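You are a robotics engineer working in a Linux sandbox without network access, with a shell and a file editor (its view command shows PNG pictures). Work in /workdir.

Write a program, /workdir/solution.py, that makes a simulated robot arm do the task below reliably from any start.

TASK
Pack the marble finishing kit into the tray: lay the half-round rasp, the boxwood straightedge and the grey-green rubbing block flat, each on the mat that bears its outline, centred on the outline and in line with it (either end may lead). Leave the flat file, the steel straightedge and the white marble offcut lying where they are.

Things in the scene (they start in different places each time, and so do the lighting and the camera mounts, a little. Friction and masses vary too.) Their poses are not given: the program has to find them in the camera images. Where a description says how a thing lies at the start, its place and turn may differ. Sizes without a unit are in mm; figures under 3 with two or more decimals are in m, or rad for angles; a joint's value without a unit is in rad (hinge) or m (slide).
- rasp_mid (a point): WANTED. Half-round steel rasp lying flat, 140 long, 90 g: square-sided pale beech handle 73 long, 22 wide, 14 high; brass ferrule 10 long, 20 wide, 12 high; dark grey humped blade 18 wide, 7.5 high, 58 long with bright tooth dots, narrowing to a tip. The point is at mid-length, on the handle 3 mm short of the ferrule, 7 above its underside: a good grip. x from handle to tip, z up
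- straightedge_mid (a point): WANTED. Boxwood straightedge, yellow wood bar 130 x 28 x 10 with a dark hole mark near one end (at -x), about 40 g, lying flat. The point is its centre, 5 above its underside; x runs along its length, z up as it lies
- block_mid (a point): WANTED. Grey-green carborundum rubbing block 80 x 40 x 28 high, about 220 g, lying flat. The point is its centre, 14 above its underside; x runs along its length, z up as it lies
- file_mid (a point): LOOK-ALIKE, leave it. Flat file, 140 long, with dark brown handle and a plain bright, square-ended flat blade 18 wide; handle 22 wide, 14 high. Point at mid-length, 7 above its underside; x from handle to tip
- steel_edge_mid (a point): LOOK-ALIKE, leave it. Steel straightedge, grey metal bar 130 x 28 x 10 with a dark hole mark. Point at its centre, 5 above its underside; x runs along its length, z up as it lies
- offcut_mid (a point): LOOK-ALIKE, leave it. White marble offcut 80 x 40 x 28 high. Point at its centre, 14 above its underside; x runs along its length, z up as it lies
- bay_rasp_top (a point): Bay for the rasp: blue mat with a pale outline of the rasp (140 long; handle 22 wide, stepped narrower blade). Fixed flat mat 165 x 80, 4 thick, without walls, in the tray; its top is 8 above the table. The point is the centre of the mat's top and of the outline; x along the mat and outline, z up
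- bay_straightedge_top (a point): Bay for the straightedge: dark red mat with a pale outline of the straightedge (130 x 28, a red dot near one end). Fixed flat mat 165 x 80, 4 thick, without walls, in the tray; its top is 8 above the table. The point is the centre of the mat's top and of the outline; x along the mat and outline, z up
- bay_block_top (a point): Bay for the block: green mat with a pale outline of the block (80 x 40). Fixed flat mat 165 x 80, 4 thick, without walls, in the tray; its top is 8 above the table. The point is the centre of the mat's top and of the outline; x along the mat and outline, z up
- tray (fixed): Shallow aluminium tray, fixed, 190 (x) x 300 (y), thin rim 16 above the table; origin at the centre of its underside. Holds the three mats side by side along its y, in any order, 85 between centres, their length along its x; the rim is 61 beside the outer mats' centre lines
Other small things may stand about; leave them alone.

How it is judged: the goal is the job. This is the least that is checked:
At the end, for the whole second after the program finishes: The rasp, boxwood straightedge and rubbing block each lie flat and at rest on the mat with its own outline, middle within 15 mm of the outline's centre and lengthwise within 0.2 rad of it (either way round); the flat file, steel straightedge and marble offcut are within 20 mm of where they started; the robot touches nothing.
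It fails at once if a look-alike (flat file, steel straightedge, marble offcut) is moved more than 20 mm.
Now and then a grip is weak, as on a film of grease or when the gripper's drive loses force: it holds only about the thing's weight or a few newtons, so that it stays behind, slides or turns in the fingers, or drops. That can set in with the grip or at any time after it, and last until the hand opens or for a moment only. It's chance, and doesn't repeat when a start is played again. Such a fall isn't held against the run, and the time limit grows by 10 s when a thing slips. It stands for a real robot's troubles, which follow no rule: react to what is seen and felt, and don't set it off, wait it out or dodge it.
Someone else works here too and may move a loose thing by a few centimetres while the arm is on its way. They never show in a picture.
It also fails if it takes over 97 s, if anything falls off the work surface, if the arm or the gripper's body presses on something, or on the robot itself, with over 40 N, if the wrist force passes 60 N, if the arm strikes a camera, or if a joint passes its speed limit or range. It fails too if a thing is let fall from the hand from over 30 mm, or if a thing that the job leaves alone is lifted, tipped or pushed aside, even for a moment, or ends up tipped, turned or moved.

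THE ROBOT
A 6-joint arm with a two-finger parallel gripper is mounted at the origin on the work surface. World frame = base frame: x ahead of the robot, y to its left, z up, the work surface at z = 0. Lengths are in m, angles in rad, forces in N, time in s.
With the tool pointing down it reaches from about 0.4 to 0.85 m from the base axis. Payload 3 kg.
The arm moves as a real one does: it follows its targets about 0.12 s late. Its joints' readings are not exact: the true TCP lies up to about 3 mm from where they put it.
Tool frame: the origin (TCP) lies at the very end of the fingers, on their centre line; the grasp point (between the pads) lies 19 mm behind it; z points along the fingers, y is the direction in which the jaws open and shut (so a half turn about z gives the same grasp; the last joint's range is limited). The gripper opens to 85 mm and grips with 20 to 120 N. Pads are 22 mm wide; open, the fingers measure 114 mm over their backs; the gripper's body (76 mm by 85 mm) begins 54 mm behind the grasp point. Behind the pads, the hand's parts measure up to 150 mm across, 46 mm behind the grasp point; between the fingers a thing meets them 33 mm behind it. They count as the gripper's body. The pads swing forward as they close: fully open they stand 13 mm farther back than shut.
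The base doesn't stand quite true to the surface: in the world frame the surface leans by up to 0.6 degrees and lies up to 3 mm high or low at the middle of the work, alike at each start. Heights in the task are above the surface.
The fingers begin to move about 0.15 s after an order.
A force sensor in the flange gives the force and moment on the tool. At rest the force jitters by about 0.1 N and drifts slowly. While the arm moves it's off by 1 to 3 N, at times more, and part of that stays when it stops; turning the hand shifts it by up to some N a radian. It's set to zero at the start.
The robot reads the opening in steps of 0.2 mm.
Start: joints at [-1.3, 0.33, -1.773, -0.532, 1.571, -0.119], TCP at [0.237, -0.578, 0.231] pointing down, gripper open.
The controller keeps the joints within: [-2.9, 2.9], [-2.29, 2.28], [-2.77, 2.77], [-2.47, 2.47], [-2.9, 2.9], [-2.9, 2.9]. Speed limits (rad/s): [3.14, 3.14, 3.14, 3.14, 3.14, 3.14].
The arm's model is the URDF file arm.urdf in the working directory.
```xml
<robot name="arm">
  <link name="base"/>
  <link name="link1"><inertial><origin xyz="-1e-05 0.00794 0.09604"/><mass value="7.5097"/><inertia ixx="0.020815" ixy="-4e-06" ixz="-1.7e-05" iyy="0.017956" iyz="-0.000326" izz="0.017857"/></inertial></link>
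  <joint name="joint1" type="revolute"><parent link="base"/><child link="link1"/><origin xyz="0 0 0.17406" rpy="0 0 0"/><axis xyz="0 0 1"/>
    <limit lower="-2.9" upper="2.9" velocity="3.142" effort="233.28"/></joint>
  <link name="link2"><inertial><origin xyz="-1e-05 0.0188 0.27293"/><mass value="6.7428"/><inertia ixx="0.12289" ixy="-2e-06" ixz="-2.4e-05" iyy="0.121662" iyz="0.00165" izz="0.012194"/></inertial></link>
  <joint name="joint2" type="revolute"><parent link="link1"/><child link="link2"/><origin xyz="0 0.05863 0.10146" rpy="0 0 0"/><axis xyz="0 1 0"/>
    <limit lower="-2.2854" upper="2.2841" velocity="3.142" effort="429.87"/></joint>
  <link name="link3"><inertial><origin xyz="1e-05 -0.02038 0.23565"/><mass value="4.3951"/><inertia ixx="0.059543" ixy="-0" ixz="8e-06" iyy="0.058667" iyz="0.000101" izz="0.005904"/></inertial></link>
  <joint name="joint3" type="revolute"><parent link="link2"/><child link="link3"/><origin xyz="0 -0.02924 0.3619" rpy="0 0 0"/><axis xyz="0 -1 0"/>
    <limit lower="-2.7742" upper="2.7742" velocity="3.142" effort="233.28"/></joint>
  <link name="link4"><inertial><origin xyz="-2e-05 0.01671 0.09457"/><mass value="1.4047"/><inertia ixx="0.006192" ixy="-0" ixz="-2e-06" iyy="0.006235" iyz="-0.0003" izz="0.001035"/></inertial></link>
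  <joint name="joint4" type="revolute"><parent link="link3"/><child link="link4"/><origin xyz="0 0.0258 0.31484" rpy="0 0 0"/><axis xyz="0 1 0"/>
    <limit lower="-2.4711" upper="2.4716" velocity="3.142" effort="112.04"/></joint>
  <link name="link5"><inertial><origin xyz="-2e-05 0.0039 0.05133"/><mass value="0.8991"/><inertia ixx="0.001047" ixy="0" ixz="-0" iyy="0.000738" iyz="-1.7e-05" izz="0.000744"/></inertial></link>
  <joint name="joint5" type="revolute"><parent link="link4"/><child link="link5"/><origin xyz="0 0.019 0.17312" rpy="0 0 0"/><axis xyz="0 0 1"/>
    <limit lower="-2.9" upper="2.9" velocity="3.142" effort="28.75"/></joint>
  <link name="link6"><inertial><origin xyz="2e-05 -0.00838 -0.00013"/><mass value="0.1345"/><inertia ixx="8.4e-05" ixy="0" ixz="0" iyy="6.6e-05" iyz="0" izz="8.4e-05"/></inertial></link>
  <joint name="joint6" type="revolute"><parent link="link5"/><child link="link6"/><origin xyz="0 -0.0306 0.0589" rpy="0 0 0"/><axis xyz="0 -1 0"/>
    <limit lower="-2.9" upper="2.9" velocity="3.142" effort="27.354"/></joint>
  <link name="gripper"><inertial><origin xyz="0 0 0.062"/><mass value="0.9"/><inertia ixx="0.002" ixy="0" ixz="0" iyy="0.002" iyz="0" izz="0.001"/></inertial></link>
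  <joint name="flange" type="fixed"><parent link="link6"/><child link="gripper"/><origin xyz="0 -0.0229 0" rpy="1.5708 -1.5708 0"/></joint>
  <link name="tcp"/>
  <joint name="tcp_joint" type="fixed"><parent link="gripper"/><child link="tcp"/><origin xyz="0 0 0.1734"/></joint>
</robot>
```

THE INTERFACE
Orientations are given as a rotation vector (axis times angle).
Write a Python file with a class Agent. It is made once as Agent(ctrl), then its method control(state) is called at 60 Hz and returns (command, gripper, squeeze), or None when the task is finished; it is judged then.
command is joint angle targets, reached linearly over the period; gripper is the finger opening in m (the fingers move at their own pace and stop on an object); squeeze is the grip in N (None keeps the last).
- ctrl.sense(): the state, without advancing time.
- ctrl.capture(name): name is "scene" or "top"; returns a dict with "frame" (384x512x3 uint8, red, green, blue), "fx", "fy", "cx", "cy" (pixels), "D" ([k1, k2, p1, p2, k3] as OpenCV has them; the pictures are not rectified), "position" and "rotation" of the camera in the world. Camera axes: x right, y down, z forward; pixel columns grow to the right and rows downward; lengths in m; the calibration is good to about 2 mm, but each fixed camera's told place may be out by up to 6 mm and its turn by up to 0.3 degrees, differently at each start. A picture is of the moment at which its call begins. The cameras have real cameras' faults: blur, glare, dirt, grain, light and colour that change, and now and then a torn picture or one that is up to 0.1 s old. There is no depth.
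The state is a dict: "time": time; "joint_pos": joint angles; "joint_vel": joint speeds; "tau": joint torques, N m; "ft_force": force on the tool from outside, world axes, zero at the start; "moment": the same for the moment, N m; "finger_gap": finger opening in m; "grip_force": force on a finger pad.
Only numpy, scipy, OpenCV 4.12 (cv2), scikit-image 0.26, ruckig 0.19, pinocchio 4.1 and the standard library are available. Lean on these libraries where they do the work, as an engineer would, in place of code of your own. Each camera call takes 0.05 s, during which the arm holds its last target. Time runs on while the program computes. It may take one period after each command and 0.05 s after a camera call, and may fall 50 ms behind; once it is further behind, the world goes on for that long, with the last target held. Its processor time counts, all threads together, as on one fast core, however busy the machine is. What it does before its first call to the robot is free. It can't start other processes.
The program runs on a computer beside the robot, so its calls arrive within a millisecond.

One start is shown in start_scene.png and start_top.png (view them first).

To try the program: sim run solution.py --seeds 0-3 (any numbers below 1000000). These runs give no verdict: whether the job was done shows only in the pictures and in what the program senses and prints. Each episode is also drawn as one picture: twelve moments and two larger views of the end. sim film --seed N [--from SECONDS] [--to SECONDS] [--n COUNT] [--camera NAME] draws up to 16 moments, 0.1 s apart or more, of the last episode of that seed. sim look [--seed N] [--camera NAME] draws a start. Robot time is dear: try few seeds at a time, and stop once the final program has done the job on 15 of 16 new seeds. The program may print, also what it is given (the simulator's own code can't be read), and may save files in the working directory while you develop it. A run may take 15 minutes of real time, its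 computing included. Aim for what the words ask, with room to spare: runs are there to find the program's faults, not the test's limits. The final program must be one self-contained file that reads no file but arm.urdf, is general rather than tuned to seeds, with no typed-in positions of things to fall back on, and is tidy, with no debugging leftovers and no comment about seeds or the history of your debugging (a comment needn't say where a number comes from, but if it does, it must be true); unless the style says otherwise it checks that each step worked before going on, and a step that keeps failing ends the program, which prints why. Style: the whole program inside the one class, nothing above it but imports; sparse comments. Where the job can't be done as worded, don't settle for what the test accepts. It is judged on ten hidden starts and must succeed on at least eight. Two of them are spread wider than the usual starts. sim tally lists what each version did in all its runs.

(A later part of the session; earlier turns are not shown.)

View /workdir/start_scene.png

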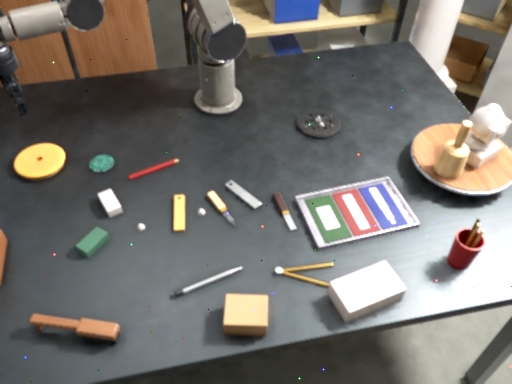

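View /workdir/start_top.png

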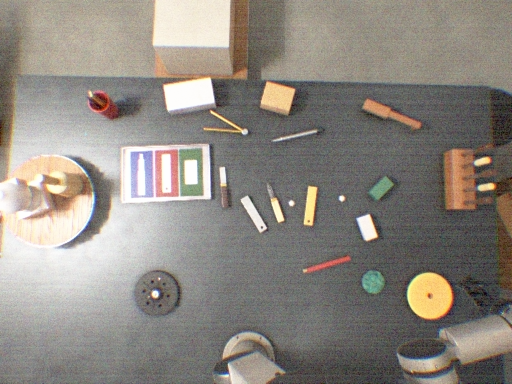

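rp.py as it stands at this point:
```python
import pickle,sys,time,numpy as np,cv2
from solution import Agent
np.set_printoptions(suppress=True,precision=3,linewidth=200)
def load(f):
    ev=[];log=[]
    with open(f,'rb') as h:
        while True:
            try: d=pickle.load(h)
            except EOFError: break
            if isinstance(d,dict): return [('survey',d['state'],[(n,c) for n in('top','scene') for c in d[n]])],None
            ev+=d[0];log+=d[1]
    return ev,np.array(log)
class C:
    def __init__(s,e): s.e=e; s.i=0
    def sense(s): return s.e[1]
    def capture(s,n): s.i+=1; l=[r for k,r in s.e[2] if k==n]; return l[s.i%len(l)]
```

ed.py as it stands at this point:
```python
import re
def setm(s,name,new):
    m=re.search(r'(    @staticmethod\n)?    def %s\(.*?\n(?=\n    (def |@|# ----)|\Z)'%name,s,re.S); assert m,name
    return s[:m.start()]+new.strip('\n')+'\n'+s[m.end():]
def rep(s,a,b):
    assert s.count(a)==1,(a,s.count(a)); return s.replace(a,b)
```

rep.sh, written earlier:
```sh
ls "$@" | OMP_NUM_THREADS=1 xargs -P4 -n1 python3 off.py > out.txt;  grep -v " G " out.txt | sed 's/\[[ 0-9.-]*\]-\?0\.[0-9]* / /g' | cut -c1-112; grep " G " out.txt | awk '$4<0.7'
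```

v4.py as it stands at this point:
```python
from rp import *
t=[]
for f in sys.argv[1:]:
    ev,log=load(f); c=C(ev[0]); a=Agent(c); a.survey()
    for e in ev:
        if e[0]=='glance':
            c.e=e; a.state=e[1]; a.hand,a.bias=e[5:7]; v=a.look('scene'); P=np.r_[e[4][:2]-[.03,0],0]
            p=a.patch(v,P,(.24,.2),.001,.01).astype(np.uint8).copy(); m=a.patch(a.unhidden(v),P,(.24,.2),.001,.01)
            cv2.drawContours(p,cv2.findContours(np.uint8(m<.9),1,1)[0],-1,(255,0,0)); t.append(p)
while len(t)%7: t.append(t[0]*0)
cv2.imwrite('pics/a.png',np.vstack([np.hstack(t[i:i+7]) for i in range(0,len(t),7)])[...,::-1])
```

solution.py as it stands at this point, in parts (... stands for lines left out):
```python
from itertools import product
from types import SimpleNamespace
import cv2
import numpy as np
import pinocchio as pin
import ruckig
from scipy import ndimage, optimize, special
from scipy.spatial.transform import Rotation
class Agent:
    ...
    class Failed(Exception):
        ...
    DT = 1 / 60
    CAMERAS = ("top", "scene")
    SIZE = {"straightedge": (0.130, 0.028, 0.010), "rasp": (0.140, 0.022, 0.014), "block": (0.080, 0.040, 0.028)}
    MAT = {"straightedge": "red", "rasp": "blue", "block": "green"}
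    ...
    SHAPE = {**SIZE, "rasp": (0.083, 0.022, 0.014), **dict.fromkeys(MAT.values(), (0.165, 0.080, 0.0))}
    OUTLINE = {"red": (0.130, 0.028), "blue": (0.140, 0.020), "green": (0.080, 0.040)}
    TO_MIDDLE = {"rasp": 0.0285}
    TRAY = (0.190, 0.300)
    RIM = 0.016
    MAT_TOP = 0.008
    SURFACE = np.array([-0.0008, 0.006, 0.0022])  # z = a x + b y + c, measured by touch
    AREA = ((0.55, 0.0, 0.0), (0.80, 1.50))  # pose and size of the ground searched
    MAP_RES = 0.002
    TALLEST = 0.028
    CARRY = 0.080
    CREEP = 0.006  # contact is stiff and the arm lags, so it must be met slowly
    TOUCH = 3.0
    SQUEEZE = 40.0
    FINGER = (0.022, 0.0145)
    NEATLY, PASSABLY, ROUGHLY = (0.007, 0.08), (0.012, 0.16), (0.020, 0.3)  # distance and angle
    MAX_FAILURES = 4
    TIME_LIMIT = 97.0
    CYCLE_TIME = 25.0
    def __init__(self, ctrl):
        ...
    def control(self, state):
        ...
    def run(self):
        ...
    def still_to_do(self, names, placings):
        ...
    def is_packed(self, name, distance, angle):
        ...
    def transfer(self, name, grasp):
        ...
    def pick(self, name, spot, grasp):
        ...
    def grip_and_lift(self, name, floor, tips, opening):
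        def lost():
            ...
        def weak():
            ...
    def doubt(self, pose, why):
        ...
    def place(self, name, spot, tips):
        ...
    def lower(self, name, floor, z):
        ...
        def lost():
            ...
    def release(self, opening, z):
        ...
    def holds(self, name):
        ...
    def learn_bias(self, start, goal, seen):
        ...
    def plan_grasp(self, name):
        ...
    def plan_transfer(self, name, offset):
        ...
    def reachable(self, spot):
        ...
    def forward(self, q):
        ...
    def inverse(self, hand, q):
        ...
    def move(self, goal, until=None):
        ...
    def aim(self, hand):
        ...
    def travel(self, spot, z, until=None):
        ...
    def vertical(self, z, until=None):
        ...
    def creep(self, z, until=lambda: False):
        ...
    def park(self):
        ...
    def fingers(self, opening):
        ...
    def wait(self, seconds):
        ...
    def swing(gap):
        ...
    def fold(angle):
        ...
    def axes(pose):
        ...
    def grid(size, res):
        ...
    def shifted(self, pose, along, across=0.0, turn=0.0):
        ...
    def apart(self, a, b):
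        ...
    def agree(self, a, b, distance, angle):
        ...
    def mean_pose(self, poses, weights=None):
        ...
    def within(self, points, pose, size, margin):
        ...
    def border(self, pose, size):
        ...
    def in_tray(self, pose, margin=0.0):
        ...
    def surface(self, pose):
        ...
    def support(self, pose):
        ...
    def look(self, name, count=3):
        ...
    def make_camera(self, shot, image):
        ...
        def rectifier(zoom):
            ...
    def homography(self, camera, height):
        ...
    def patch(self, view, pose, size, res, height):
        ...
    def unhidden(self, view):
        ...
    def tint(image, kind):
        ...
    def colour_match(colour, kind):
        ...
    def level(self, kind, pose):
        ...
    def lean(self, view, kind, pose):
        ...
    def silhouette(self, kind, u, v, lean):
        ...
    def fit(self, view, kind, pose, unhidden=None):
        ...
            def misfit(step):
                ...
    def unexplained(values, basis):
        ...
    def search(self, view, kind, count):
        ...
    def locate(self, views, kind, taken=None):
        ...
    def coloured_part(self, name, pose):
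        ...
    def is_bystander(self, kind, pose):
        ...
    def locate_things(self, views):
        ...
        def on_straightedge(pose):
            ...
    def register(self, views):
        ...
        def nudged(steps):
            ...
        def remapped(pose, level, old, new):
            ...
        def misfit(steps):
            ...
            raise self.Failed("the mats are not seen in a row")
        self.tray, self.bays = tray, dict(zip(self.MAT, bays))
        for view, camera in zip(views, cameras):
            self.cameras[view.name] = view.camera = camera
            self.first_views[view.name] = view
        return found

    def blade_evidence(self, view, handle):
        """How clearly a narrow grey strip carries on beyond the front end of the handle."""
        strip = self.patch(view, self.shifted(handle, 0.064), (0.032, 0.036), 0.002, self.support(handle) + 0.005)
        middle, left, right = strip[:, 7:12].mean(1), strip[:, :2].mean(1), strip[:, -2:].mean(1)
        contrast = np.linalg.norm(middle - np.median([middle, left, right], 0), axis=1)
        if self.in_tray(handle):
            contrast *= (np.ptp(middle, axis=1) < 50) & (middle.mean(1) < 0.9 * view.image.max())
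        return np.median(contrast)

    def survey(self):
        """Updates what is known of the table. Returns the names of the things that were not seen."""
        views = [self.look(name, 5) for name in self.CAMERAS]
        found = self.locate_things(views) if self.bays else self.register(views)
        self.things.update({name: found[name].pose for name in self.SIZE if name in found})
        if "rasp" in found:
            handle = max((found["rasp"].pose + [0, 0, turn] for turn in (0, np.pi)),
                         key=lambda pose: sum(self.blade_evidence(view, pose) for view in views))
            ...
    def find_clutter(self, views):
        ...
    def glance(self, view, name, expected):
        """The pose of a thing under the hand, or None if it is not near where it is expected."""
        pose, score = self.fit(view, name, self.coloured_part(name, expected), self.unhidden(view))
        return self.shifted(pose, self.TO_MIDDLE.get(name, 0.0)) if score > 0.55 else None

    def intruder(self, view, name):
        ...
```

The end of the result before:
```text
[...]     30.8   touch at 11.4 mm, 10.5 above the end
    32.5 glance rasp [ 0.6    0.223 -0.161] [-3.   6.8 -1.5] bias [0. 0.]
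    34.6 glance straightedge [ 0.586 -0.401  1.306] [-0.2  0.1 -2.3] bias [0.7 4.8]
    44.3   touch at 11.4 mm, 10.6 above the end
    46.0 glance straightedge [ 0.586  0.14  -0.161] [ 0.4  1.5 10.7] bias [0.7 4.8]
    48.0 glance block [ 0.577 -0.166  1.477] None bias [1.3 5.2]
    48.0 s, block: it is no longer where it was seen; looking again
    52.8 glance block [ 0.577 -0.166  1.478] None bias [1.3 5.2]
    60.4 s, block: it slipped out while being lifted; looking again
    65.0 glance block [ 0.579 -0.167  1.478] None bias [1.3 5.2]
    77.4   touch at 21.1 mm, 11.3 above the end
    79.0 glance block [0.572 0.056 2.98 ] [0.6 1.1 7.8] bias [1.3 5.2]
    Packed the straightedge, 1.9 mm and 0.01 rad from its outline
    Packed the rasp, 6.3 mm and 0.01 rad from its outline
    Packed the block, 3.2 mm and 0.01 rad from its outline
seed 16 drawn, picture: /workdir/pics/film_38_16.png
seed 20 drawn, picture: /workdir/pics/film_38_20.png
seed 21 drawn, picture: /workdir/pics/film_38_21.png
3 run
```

```bash
cd /workdir; python3 v4.py data/r_8659799527.pkl; cat > t.py <<'E'
from rp import *
ev,L=load('data/r_8658084687.pkl');c=C(ev[0]);a=Agent(c);a.survey();t=[]
for e in [e for e in ev if e[0]=='survey'][2:4]:
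    c.e=e;a.survey();h=a.coloured_part('rasp',a.things['rasp'])
    for n in a.CAMERAS:
        v=a.look(n,5);t.append(a.patch(v,a.tray,(.32,.34),.001,.014));print([a.blade_evidence(v,h+[0,0,k]) for k in(0,np.pi)])
b=np.hstack(t)[...,::-1].astype(np.uint8);cv2.imwrite('pics/a.png',np.vstack([b,cv2.imread('pics/a.png')[:241,:b.shape[1]]]))
E
python3 t.py; python3 off.py data/r_8659799527.pkl | tail -7
```

View /workdir/pics/a.png

```text
[np.float32(1.42743), np.float32(0.0)]
[np.float32(5.352729), np.float32(0.0)]
[np.float32(70.094734), np.float32(0.0)]
[np.float32(47.97525), np.float32(0.0)]
    G block False 0.5 [ 1.3  2.2 38.5]
  S 1.2 str[0.92 0.93]/0.31[0.9 0.3]-0.01 ras[0.89 0.88]/0.43[ 1.7 -0.1]0.01 blo[0.96 0.54]/0.67[-1.1 -2.3]-0.03 mats 0 blade [62.  4.] [[1.0, 2.0], [-0.0, 6.0]]
    G block False 0.49 [ 1.3  1.8 33.4]
  S 1.1 str[0.92 0.93]/0.33[0.9 0.3]-0.01 ras[0.89 0.88]/0.43[ 1.7 -0.1]0.01 blo[0.96 0.55]/0.67[-1.  -2.2]-0.03 mats 0 blade [62.  4.] [[1.0, 2.0], [-0.0, 6.0]]
    G block False 0.51 [ 1.1  1.6 32.8]
    G block tray 0.83 [0.6 1.1 7.8]
  S 0.9 str[0.92 0.93]/0.32[0.9 0.3]-0.01 ras[0.89 0.88]/0.44[ 1.8 -0.1]0.01 blo[0.93 0.83]/0.67[2.6 0.3]0.01 mats 0 blade [63.  4.] [[1.0, 2.0], [-0.0, 6.0], [3.0, 1.0]]
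```

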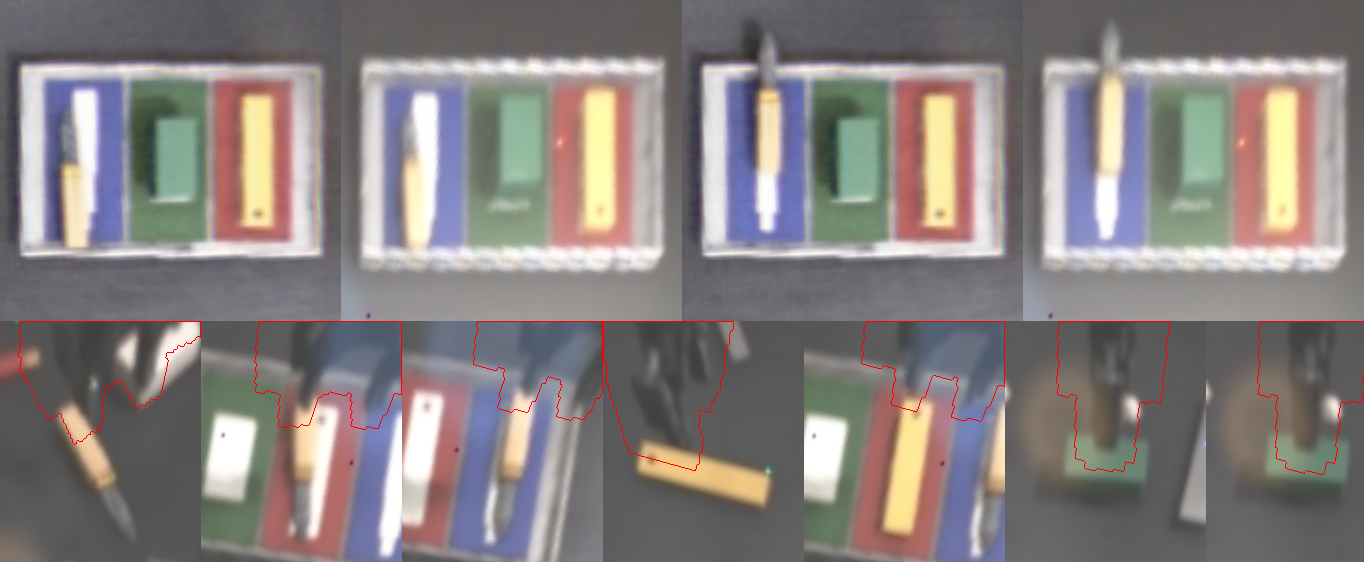

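```bash
cd /workdir; cat > e9.py <<'E'
from ed import *
s=open('solution.py').read()
s=setm(s,'blade_evidence','''
    def blade_evidence(self, view, handle):
        """How clearly a narrow strip carries on beyond the front end of the handle."""
        pose, size, res = self.shifted(handle, 0.064), (0.032, 0.036), 0.002
        strip, empty = (self.patch(v, pose, size, res, self.support(handle) + 0.005)
                        for v in (view, self.first_views[view.name]))
        middle, left, right = strip[:, 7:12].mean(1), strip[:, :2].mean(1), strip[:, -2:].mean(1)
        on_table = np.linalg.norm(middle - np.median([middle, left, right], 0), axis=1)
        on_tray = np.linalg.norm(strip - empty, axis=2)[:, 7:12].mean(1)
        in_tray = [self.in_tray(self.shifted(pose, along)) for along in self.grid(size, res)[0][:, 0]]
        return np.median(np.where(in_tray, on_tray, on_table))
''')
s=rep(s,"if score > 0.55 else None","if score > 0.45 else None")
open('solution.py','w').write(s)
E
python3 e9.py; sh rep.sh data/r_* data/old/r_[78]* data/old/r_6[89]* >/dev/null; grep -c "FAIL" out.txt; grep -o "blade \[[^]]*\]" out.txt | tr -d '[]' | awk '{print $2/($3+1),$2,$3}' | sort -n | head -5; awk 'length>120' solution.py; cat solution.py
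```

```text
0
6.13333 184. 29.
6.81818 225. 32.
7.26829 298. 40.
7.89655 229. 28.
9.41667 226. 23.
from itertools import product
from types import SimpleNamespace

import cv2
import numpy as np
import pinocchio as pin
import ruckig
from scipy import ndimage, optimize, special
from scipy.spatial.transform import Rotation


class Agent:
    """Packs the marble finishing kit. Things have poses (x, y, yaw), the hand (x, y, z, yaw)."""

    class Failed(Exception):
        """A step did not work; the hand is left empty and clear of the table."""

    DT = 1 / 60
    CAMERAS = ("top", "scene")
    SIZE = {"straightedge": (0.130, 0.028, 0.010), "rasp": (0.140, 0.022, 0.014), "block": (0.080, 0.040, 0.028)}
    MAT = {"straightedge": "red", "rasp": "blue", "block": "green"}
    # The coloured part of each thing; for the rasp that is the handle and ferrule.
    SHAPE = {**SIZE, "rasp": (0.083, 0.022, 0.014), **dict.fromkeys(MAT.values(), (0.165, 0.080, 0.0))}
    OUTLINE = {"red": (0.130, 0.028), "blue": (0.140, 0.020), "green": (0.080, 0.040)}
    TO_MIDDLE = {"rasp": 0.0285}
    TRAY = (0.190, 0.300)
    RIM = 0.016
    MAT_TOP = 0.008
    SURFACE = np.array([-0.0008, 0.006, 0.0022])  # z = a x + b y + c, measured by touch
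    AREA = ((0.55, 0.0, 0.0), (0.80, 1.50))  # pose and size of the ground searched
    MAP_RES = 0.002

    TALLEST = 0.028
    CARRY = 0.080
    CREEP = 0.006  # contact is stiff and the arm lags, so it must be met slowly
    TOUCH = 3.0
    SQUEEZE = 40.0
    FINGER = (0.022, 0.0145)
    NEATLY, PASSABLY, ROUGHLY = (0.007, 0.08), (0.012, 0.16), (0.020, 0.3)  # distance and angle
    MAX_FAILURES = 4
    TIME_LIMIT = 97.0
    CYCLE_TIME = 25.0

    def __init__(self, ctrl):
        cv2.setNumThreads(1)
        self.model = pin.buildModelFromUrdf("arm.urdf")
        self.data = self.model.createData()
        self.tcp = self.model.getFrameId("tcp")
        self.ctrl = ctrl
        self.state = ctrl.sense()
        self.q = np.array(self.state["joint_pos"], float)
        self.hand = self.forward(self.q)
        self.home = self.hand.copy()
        self.opening = 0.085
        self.cameras, self.first_views, self.bays, self.things = {}, {}, {}, {}
        self.tray = self.last_scene = None
        self.clutter = self.bystanders = np.empty((0, 2))
        self.doubted = []
        self.min_margin = dict.fromkeys(self.SIZE, 0.005)
        self.bias = np.zeros(2)  # where the cameras put a point, less where the arm does
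        self.bias_cov = np.eye(2) * 0.004 ** 2
        self.job = self.run()

    def control(self, state):
        self.state = state
        try:
            next(self.job)
        except StopIteration:
            return None
        return self.q, self.opening, self.SQUEEZE

    # ---- the job

    def run(self):
        failures = dict.fromkeys([*self.SIZE, "survey"], 0)
        placings = dict.fromkeys(self.SIZE, 0)
        while True:
            step = "survey"
            try:
                yield from self.park()
                unseen = self.survey()
                yield
                todo = self.still_to_do([n for n in self.SIZE if n not in unseen], placings)
                if unseen and not todo:
                    raise self.Failed(f"cannot see the {unseen[0]}")
                if not todo:
                    for name, pose in self.things.items():
                        distance, angle = self.apart(pose, self.bays[name])
                        print(f"Packed the {name}, {distance * 1000:.1f} mm and {angle:.2f} rad from its outline")
                    return
                while todo:
                    grasps = {n: self.plan_grasp(n) for n in todo}
                    # Strays in the tray go first, tight spots last, and otherwise the farthest mat first.
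                    step = max(todo, key=lambda n: (self.in_tray(self.things[n], 0.03),
                                                    min(grasps[n].room, 0.012), self.bays[n][1]))
                    if placings[step] >= self.MAX_FAILURES:
                        print(f"Giving up on the {step}: it does not stay on its outline")
                        return
                    yield from self.transfer(step, grasps[step])
                    placings[step] += 1
                    todo.remove(step)
            except self.Failed as why:
                failures[step] += 1
                if failures[step] >= self.MAX_FAILURES:
                    print(f"Giving up on the {step}: {why}")
                    return
                print(f"{self.state['time']:.1f} s, {step}: {why}; looking again")

    def still_to_do(self, names, placings):
        """The things not yet on their outlines, or else the one most in need of re-seating."""
        spare_time = self.state["time"] < self.TIME_LIMIT - self.CYCLE_TIME
        untidy = [n for n in names
                  if not self.is_packed(n, *(self.NEATLY if spare_time and placings[n] < 2 else self.PASSABLY))]
        untidy.sort(key=lambda n: self.apart(self.things[n], self.bays[n]))
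        return [n for n in names if not self.is_packed(n, *self.ROUGHLY)] or untidy[-1:]

    def is_packed(self, name, distance, angle):
        return self.agree(self.things[name], self.bays[name], distance, angle)

    def transfer(self, name, grasp):
        start, goal, pick, place = self.plan_transfer(name, grasp.offset)
        tips = yield from self.pick(name, pick, grasp)
        yield from self.place(name, place, tips)
        seen = self.glance(self.look("scene"), name, goal)
        self.things[name] = goal if seen is None else seen
        if seen is None or self.apart(seen, goal)[0] > 0.015:
            raise self.Failed("it is not seen on its outline")
        self.learn_bias(start, goal, seen)

    def pick(self, name, spot, grasp):
        """Lifts the thing. Returns how high above its underside the fingertips are."""
        _, width, height = self.SIZE[name]
        thing = self.things[name]
        floor = self.surface(spot) + self.support(thing)
        self.opening = grasp.opening
        yield from self.travel(spot, floor + self.CARRY)
        yield from self.wait(0.3)
        view = self.look("scene")
        seen = self.glance(view, name, thing)
        if seen is None or not self.within(seen[:2], thing, (0.018, 0.010), 0.0) or self.apart(seen, thing)[1] > 0.15:
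            self.doubt(thing, "it is no longer where it was seen")
        elif self.intruder(view, name):
            self.doubt(thing, "something has come in the way of the fingers")

        tips = max(0.003, height - 0.016)
        swing = self.swing(grasp.opening)
        stray = self.in_tray(thing, 0.05) and not self.is_packed(name, *self.ROUGHLY)
        if stray and grasp.room < 0.003 and height > self.RIM + 0.008:
            tips = max(tips, self.RIM + 0.003 - self.support(thing))
        tallest = self.TALLEST if grasp.room < 0.008 or stray else height
        yield from self.vertical(floor + tallest + 0.005 - swing)
        if (yield from self.creep(floor + tips - 0.0005 - swing)):
            touched = self.hand[2] + swing - floor
            if touched > height - 0.004:
                self.min_margin[name] += 0.002
                yield from self.vertical(floor + self.CARRY)
                raise self.Failed("a finger came down on something")
            tips = touched + 0.0015
        yield from self.grip_and_lift(name, floor - self.swing(width), tips, grasp.opening)
        return tips

    def grip_and_lift(self, name, floor, tips, opening):
        def lost():
            return not self.holds(name)

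        def weak():
            forces.append(self.state["grip_force"])
            return lost() or max(forces[-3:]) < 0.5 * self.SQUEEZE

        forces = []
        why = "the grip stays weak"
        for _ in range(3):
            yield from self.vertical(floor + tips)
            yield from self.fingers(0.0)
            if lost():
                why = f"the jaws closed to {self.state['finger_gap'] * 1000:.0f} mm, which is not its width"
                break
            if not (yield from self.vertical(floor + self.CARRY, until=weak)):
                return
            if not lost():
                print(f"{self.state['time']:.1f} s, {name}: weak grip; setting it down to grip again")
                yield from self.lower(name, floor, floor + tips)
            if lost():
                why = "it slipped out while being lifted"
                break
            yield from self.fingers(opening)
        yield from self.release(opening, floor + self.CARRY)
        raise self.Failed(why)

    def doubt(self, pose, why):
        # The hand spoils the view, so a doubt that a full survey has already dispelled is dropped.
        if all(self.apart(pose, earlier)[0] > 0.003 for earlier in self.doubted):
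            self.doubted.append(pose)
            raise self.Failed(why)

    def place(self, name, spot, tips):
        width = self.SIZE[name][1]
        floor = self.surface(spot) + self.MAT_TOP - self.swing(width)
        yield from self.travel(spot, floor + self.CARRY, until=lambda: not self.holds(name))
        landed = self.holds(name) and (yield from self.lower(name, floor, floor + tips - 0.010))
        dropped = not self.holds(name)
        yield from self.release(width + 0.018, floor + self.CARRY + 0.015)
        if dropped:
            raise self.Failed("it slipped out on the way")
        if not landed:
            raise self.Failed("the mat was not felt")
        yield from self.wait(0.2)

    def lower(self, name, floor, z):
        """Lowers the held thing towards z. Returns True when it lands."""
        def lost():
            return not self.holds(name)

        # Creep from high enough for a thing that has slid down to the very fingertips.
        yield from self.vertical(min(self.hand[2], floor + self.SIZE[name][2] + 0.003), until=lost)
        return not lost() and (yield from self.creep(z, until=lost))

    def release(self, opening, z):
        yield from self.fingers(max(opening, self.state["finger_gap"] + 0.010))
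        yield from self.vertical(max(z, self.hand[2]))

    def holds(self, name):
        return -0.005 < self.state["finger_gap"] - self.SIZE[name][1] < 0.010  # wider if it lies askew

    def learn_bias(self, start, goal, seen):
        # The jaws centre a thing sideways, but lengthwise it keeps the error it was picked with.
        along, across = self.axes(goal)
        h = np.array([along - self.axes(start)[0], across])
        gain = self.bias_cov @ h.T @ np.linalg.inv(h @ self.bias_cov @ h.T + np.eye(2) * 0.0025 ** 2)
        self.bias += gain @ self.axes(goal) @ (seen - goal)[:2]
        self.bias_cov -= gain @ h @ self.bias_cov

    # ---- planning

    def plan_grasp(self, name):
        """Where along the thing to grip, and how far to open, for the most room round the fingers."""
        length, width, _ = self.SIZE[name]
        thing = self.things[name]
        others = [self.border(self.things[n], self.SIZE[n]) for n in self.SIZE if n != name]
        points = np.vstack([self.clutter, self.border(self.tray, self.TRAY), *others])
        u, v = self.axes(thing) @ (points - thing[:2]).T
        forward = 0.0 if name == "rasp" else length / 4
        grasps = []
        for offset, margin in product(np.arange(-8, 9) * 0.004, np.arange(self.min_margin[name], 0.0151, 0.001)):
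            if -length / 4 <= offset <= forward:
                du = np.abs(u - offset) - self.FINGER[0] / 2
                dv = np.abs(v) - (width / 2 + margin + self.FINGER[1])
                outside = (np.hypot(du.clip(0), dv.clip(0)) + np.maximum(du, dv).clip(None, 0)).min()
                grasps.append(SimpleNamespace(offset=offset, opening=width + 2 * margin, room=min(outside, margin)))
        return max(grasps, key=lambda g: g.room + 2 * min(g.room, 0.009) - 0.4 * abs(g.offset))

    def plan_transfer(self, name, offset):
        """The thing's start and goal, and the hand's, choosing the ends that need the least turning."""
        start, bay = self.things[name], self.bays[name]
        options = []
        for flip, end in product(range(-1, 2), repeat=2):
            yaw = self.fold(start[2]) + flip * np.pi
            turn = self.fold(bay[2] - start[2]) + end * np.pi
            goal = np.r_[bay[:2], start[2] + turn]
            pick = np.r_[self.shifted(start, offset)[:2] - self.bias, yaw]
            place = np.r_[self.shifted(goal, offset)[:2] - self.bias, yaw + turn]
            options.append((abs(yaw - self.hand[3]) + 3 * abs(turn) + abs(yaw + turn), goal, pick, place))
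        for _, goal, pick, place in sorted(options, key=lambda o: o[0]):
            if self.reachable(pick) and self.reachable(place):
                return start, goal, pick, place
        raise self.Failed("it or its mat is out of reach")

    def reachable(self, spot):
        bearing = np.arctan2(spot[1], spot[0])
        for z in (0.0, 0.11):
            hand = np.r_[spot[:2], z, spot[2]]
            q = self.inverse(hand, np.array([bearing, 0.85, -1.9, -1.2, np.pi / 2, bearing - spot[2]]))
            if (np.abs(q) > self.model.upperPositionLimit - 0.04).any():
                return False
            if np.linalg.norm(self.forward(q)[:3] - hand[:3]) > 1e-4:
                return False
        return True

    # ---- motion

    def forward(self, q):
        pin.framesForwardKinematics(self.model, self.data, np.asarray(q, float))
        frame = self.data.oMf[self.tcp]
        return np.r_[frame.translation, np.arctan2(frame.rotation[1, 0], frame.rotation[0, 0])]

    def inverse(self, hand, q):
        goal = pin.SE3(pin.rpy.rpyToMatrix(np.pi, 0.0, hand[3]), hand[:3])
        for _ in range(30):
            pin.framesForwardKinematics(self.model, self.data, q)
            error = pin.log6(self.data.oMf[self.tcp].actInv(goal)).vector
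            if np.abs(error).max() < 1e-6:
                break
            jac = pin.computeFrameJacobian(self.model, self.data, q, self.tcp)
            q = q + np.linalg.solve(jac.T @ jac + 1e-6 * np.eye(6), jac.T @ error).clip(-0.3, 0.3)
        return q

    def move(self, goal, until=None):
        """Moves in polar coordinates about the base. Brakes and returns True once until() holds."""
        plan, step, generator = ruckig.InputParameter(4), ruckig.OutputParameter(4), ruckig.Ruckig(4, self.DT)
        plan.current_position, plan.target_position = (
            [np.arctan2(p[1], p[0]), np.hypot(p[0], p[1]), p[2], p[3]] for p in (self.hand, goal))
        plan.max_velocity = [1.0, 0.35, 0.22, 1.4]
        plan.max_acceleration = [2.2, 1.2, 0.45, 4.0]
        plan.max_jerk = [12.0, 8.0, 3.5, 25.0]
        plan.synchronization = ruckig.Synchronization.Phase
        stopped, result = False, ruckig.Result.Working
        while result == ruckig.Result.Working:
            result = generator.update(plan, step)
            step.pass_to_input(plan)
            bearing, radius, z, yaw = step.new_position
            yield from self.aim([radius * np.cos(bearing), radius * np.sin(bearing), z, yaw])
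< truncated lines 318-495 >
... - b, 1)
        if kind == "straightedge":
            return np.interp(g - b, (18, 35), (0, 1)) * np.interp(hue, (0.5, 0.62, 1.15, 1.4), (0, 1, 1, 0))
        if kind == "rasp":
            return np.interp(r - b, (10, 30), (0, 1)) * np.interp(hue, (0.25, 0.38, 1.3, 1.6), (0, 1, 1, 0))
        return np.interp(g - r, (10, 22), (0, 1)) if kind == "block" else 1.0

    def level(self, kind, pose):
        return self.MAT_TOP if kind in self.OUTLINE else self.support(pose) + self.SHAPE[kind][2] / 2

    def lean(self, view, kind, pose):
        """How far parallax shifts the top face from mid-height, along and across the shape."""
        eye = view.camera.position
        return self.axes(pose) @ (pose[:2] - eye[:2]) / (eye[2] - self.level(kind, pose)) * self.SHAPE[kind][2] / 2

    def silhouette(self, kind, u, v, lean):
        """Signed distances to the whole outline and to the top face."""
        a, b = np.array(self.SHAPE[kind][:2]) / 2
        top = np.maximum(np.abs(u - lean[0]) - a, np.abs(v - lean[1]) - b)
        if kind in self.OUTLINE:
            c, d = np.array(self.OUTLINE[kind]) / 2
            return [np.maximum(top, np.minimum(c - np.abs(u), d - np.abs(v)))]
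        p, q = np.abs(lean)
        slant = (np.abs(u * lean[1] - v * lean[0]) - a * q - b * p - 1e-9) / (np.hypot(p, q) + 1e-9)
        return [np.maximum(np.maximum(np.abs(u) - a - p, np.abs(v) - b - q), slant), top]

    def fit(self, view, kind, pose, unhidden=None):
        """Refines a shape's pose. Its score is the share of the picture it explains, if its colour is right."""
        length, width, _ = self.SHAPE[kind]
        size, res = (length + 0.05, width + 0.05), 0.0025
        u, v = self.grid(size, res)
        for _ in range(2):
            level, lean = self.level(kind, pose), self.lean(view, kind, pose)
            distances = self.silhouette(kind, u, v, lean)
            used, face = distances[0] < 0.013, distances[-1] < -0.004
            if unhidden:
                used &= self.patch(unhidden, pose, size, res, level) > 0.9
                if used[face].mean() < 0.1:
                    return pose, 0.0
            image = self.patch(view, pose, size, res, level)
            face &= used
            tint = self.tint(image, kind)
            faintest, typical = np.percentile(tint[face], (15, 50))
            colour = np.median(image[face & (tint >= typical)], 0)
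            match = self.colour_match(colour * (1.5 if colour[1] > 245 else 1.0), kind)  # glare bleaches it
            tint = tint[used].clip(0, max(typical, 20)) * (2.5 if kind == "block" else 1.0)
            pixels = image[used] - 0.65 * image[used].mean(1, keepdims=True)  # plays down shadows
            points = np.array([u[used], v[used]])
            ones = np.ones(len(tint))
            ground = ones[:, None]
            if self.in_tray(pose, 0.08):
                inside = self.within(points.T @ self.axes(pose) + pose[:2], self.tray, self.TRAY, 0.008)
                empty = self.patch(self.first_views[view.name], pose, size, res, level)
                ground = np.c_[ones, inside, inside[:, None] * empty[used] / 255]
                if self.in_tray(pose):
                    # The tray holds no look-alikes, so a faint tint will do if the empty tray lacked it.
                    gained = (self.tint(image, kind) - self.tint(empty, kind))[face]
                    richer = gained >= np.median(gained)
                    match = self.colour_match(3 * image[face][richer].mean(0), kind)
                    match *= np.interp(gained[richer].mean(), (5, 12), (0, 1))

            def misfit(step):
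                faces = special.expit(-np.array(self.silhouette(
                    kind, *self.axes(step) @ (points - step[:2, None]), lean)) / 0.0015)
                rest = self.unexplained(tint, np.c_[ones, 0.7 * faces[0] + 0.3 * faces[-1]])
                if kind in self.OUTLINE:
                    return rest
                bloom = faces[0] * (1 - faces[0])
                basis = np.c_[(1 - faces[0])[:, None] * ground, faces.T, bloom]
                return np.r_[rest, self.unexplained(pixels, basis).ravel()]

            best = optimize.least_squares(misfit, np.zeros(3), x_scale=[0.004, 0.004, 0.08], ftol=3e-3, max_nfev=8)
            pose = self.shifted(pose, *best.x)
        if kind == "straightedge":  # unlike the rasp, it is yellow from end to end
            match *= np.interp(faintest / (typical + 5), (0.1, 0.3), (0, 1))
        total = tint.var() + (pixels.var(0).sum() if kind in self.SIZE else 0.0)
        return pose, match * (total - 2 * best.cost / len(tint)) / (total + 6.0)

    @staticmethod
    def unexplained(values, basis):
        return values - basis @ np.linalg.solve(basis.T @ basis + 1e-3 * np.eye(basis.shape[1]), basis.T @ values)

    def search(self, view, kind, count):
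        """The most likely poses of a shape in one view, with their scores."""
        res = 0.004
        x, y = self.grid(self.AREA[1], res)
        x += self.AREA[0][0]
        tint = self.tint(self.patch(view, *self.AREA, res, 0.010), kind)
        tint = np.minimum(tint / (0.7 * cv2.dilate(cv2.blur(tint, (3, 3)), np.ones((7, 7))) + 12), 1)
        points = np.array(self.grid([self.SHAPE[kind][0] + 0.06] * 2, res))
        yaws = np.arange(18) * np.pi / 18
        responses = []
        for yaw in yaws:
            pose = np.r_[self.AREA[0][:2], yaw]
            distance = self.silhouette(kind, *np.tensordot(self.axes(pose), points, 1), self.lean(view, kind, pose))[0]
            inner, ring = distance < 0, (distance > 0.005) & (distance < 0.016)
            responses.append(cv2.filter2D(tint, -1, np.float32(inner / inner.sum() - 1.3 * ring / ring.sum())))
        responses = np.array(responses)
        best = responses.max(0)
        peaks = np.argwhere((best == cv2.dilate(best, np.ones((11, 11)))) & (best > 0.15) & (np.hypot(x, y) < 0.9))
        peaks = sorted(peaks, key=lambda p: -best[p[0], p[1]])[:count]
        return [self.fit(view, kind, np.array([x[i, j], y[i, j], yaws[responses[:, i, j].argmax()]])) for i, j in peaks]

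    def locate(self, views, kind, taken=None):
        """The pose and score of a shape in each view, for the candidate the views favour together."""
        found = [self.search(view, kind, 1 if kind in self.OUTLINE else 6) for view in views]
        last = self.coloured_part(kind, self.things[kind]) if kind in self.things else None
        if last is not None:
            for view, candidates in zip(views, found):
                candidates.append(self.fit(view, kind, last))
        options = []
        for pose, score in sum(found, []):
            if score < 0.5 or self.is_bystander(kind, pose) or (taken and taken(pose)):
                continue
            fits = []
            for view, candidates in zip(views, found):
                near = [c for c in candidates if self.agree(c[0], pose, 0.035, 0.3)]
                other = max(near, key=lambda c: c[1]) if near else self.fit(view, kind, pose)
                fits.append(other if self.agree(other[0], pose, 0.035, 0.3) else (pose, 0.0))
            scores = np.array([f[1] for f in fits]).clip(0)
            unmoved = last is not None and self.apart(pose, last)[0] < 0.015
            options.append(SimpleNamespace(poses=[f[0] for f in fits], scores=scores,
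                                           merit=scores.max() + 0.1 * scores.min() + 0.12 * unmoved))
        best = max(options, key=lambda o: o.merit, default=None)
        if best is None or best.merit < (0.5 if kind in self.OUTLINE else 0.75):
            raise self.Failed(f"cannot find the {kind}" + " mat" * (kind in self.OUTLINE))
        best.weights = (best.scores / np.maximum(1 - best.scores, 0.12)) ** 2
        best.pose = self.mean_pose(best.poses, best.weights)
        return best

    def coloured_part(self, name, pose):
        return self.shifted(pose, -self.TO_MIDDLE.get(name, 0.0))

    def is_bystander(self, kind, pose):
        """Was this place filled at the start by something that is not part of the kit?"""
        length, width, _ = self.SHAPE[kind]
        return self.within(self.bystanders, pose, (length, width), 0.0).sum() * self.MAP_RES ** 2 > 0.6 * length * width

    def locate_things(self, views):
        """Locates the kit. A thing last seen on its outline may be left out if it cannot be seen now."""
        def on_straightedge(pose):
            bar = found["straightedge"].pose if "straightedge" in found else self.things["straightedge"]
            return self.within(pose[:2], bar, self.SIZE["straightedge"], 0.0) and self.apart(pose, bar)[1] < 0.3

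        found = {}
        for name in self.SIZE:
            try:
                found[name] = self.locate(views, name, on_straightedge if name == "rasp" else None)
            except self.Failed:
                if name not in self.things or not self.is_packed(name, *self.ROUGHLY):
                    raise
        return found

    def register(self, views):
        """Nudges both cameras, as little as will do, until they agree; then locates the tray."""
        found = {**{mat: self.locate(views, mat) for mat in self.OUTLINE}, **self.locate_things(views)}
        marks = [(self.level(kind, f.pose), f.poses) for kind, f in found.items() if f.scores.min() > 0.75]
        told = [view.camera for view in views]

        def nudged(steps):
            return [SimpleNamespace(matrix=c.matrix, maps=c.maps, position=c.position + 0.003 * s[:3],
                                    rotation=Rotation.from_rotvec(0.0025 * s[3:]).as_matrix() @ c.rotation)
                    for c, s in zip(told, steps.reshape(2, 6))]

        def remapped(pose, level, old, new):
            point = np.linalg.solve(self.homography(new, level), self.homography(old, level) @ [*pose[:2], 1])
            return np.r_[point[:2] / point[2], pose[2]]

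        def misfit(steps):
            cameras = nudged(steps)
            gaps = [np.subtract(*map(remapped, poses, [level] * 2, told, cameras))[:2] for level, poses in marks]
            return np.r_[steps, np.ravel(gaps) / 0.001]

        cameras = nudged(optimize.least_squares(misfit, np.zeros(12)).x)
        for kind, f in found.items():
            poses = list(map(remapped, f.poses, [self.level(kind, f.pose)] * 2, told, cameras))
            f.poses, f.pose = poses, self.mean_pose(poses, f.weights)

        mats = np.array([found[mat].pose for mat in self.MAT.values()])
        tray = self.mean_pose(mats)
        slots = np.argsort(np.argsort(mats[:, :2] @ self.axes(tray)[1])) - 1
        row = slots @ mats[:, :2]
        tray[2] += self.fold(np.arctan2(-row[0], row[1]) - tray[2]) / 2
        bays = [self.shifted(tray, 0.0, 0.085 * slot) for slot in slots]
        if max(self.apart(bay, mat)[0] for bay, mat in zip(bays, mats)) > 0.010:
            raise self.Failed("the mats are not seen in a row")
        self.tray, self.bays = tray, dict(zip(self.MAT, bays))
        for view, camera in zip(views, cameras):
            self.cameras[view.name] = view.camera = camera
            self.first_views[view.name] = view
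        return found

    def blade_evidence(self, view, handle):
        """How clearly a narrow strip carries on beyond the front end of the handle."""
        pose, size, res = self.shifted(handle, 0.064), (0.032, 0.036), 0.002
        strip, empty = (self.patch(v, pose, size, res, self.support(handle) + 0.005)
                        for v in (view, self.first_views[view.name]))
        middle, left, right = strip[:, 7:12].mean(1), strip[:, :2].mean(1), strip[:, -2:].mean(1)
        on_table = np.linalg.norm(middle - np.median([middle, left, right], 0), axis=1)
        on_tray = np.linalg.norm(strip - empty, axis=2)[:, 7:12].mean(1)
        in_tray = [self.in_tray(self.shifted(pose, along)) for along in self.grid(size, res)[0][:, 0]]
        return np.median(np.where(in_tray, on_tray, on_table))

    def survey(self):
        """Updates what is known of the table. Returns the names of the things that were not seen."""
        views = [self.look(name, 5) for name in self.CAMERAS]
        found = self.locate_things(views) if self.bays else self.register(views)
        self.things.update({name: found[name].pose for name in self.SIZE if name in found})
        if "rasp" in found:
            handle = max((found["rasp"].pose + [0, 0, turn] for turn in (0, np.pi)),
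                         key=lambda pose: sum(self.blade_evidence(view, pose) for view in views))
            self.things["rasp"] = self.shifted(handle, self.TO_MIDDLE["rasp"])
        self.clutter = self.find_clutter(views)
        if not len(self.bystanders):
            self.bystanders = self.clutter
        self.last_scene = views[1]
        return [name for name in self.SIZE if name not in found]

    def find_clutter(self, views):
        """Points of the table taken by anything but the kit and the tray."""
        points = np.dstack(self.grid(self.AREA[1], self.MAP_RES)) + self.AREA[0][:2]
        tray = self.within(points, self.tray, self.TRAY, 0.008)
        masks = []
        for view in views:
            image = cv2.GaussianBlur(self.patch(view, *self.AREA, self.MAP_RES, 0.008), (0, 0), 1)
            table = np.uint8(image[::3, ::3])
            table[tray[::3, ::3]] = np.median(table, (0, 1))
            change = image - cv2.resize(cv2.medianBlur(table, 31), image.shape[1::-1])
            grey = change.mean(2, keepdims=True)
            strength = grey[..., 0].clip(0) + 2.5 * np.linalg.norm(change - grey, axis=2)
            masks.append((strength > 24) & (strength > 0.45 * cv2.dilate(strength, np.ones((7, 7)))))
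        points = points[ndimage.binary_opening(masks[0] & ndimage.binary_dilation(masks[1], iterations=2) & ~tray)]
        for name, pose in self.things.items():
            points = points[~self.within(points, pose, self.SIZE[name], 0.009)]
        return points

    def glance(self, view, name, expected):
        """The pose of a thing under the hand, or None if it is not near where it is expected."""
        pose, score = self.fit(view, name, self.coloured_part(name, expected), self.unhidden(view))
        return self.shifted(pose, self.TO_MIDDLE.get(name, 0.0)) if score > 0.45 else None

    def intruder(self, view, name):
        """Has anything appeared since the last survey where the fingers are about to come down?"""
        pose = np.r_[self.hand[:2] + self.bias, self.hand[3]]
        size, res = (self.FINGER[0] + 0.010, self.opening + 2 * self.FINGER[1] + 0.010), 0.002
        now, before, clear = (cv2.blur(self.patch(v, pose, size, res, 0.010), (3, 3))
                              for v in (view, self.last_scene, self.unhidden(view)))
        beside = (clear > 0.9) & (np.abs(self.grid(size, res)[1]) > self.SIZE[name][1] / 2 + 0.012)
        new = (now.mean(2) > 1.2 * before.mean(2) + 20) | (np.ptp(now, axis=2) > 1.2 * np.ptp(before, axis=2) + 22)
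        return (new & beside).sum() > 12
```

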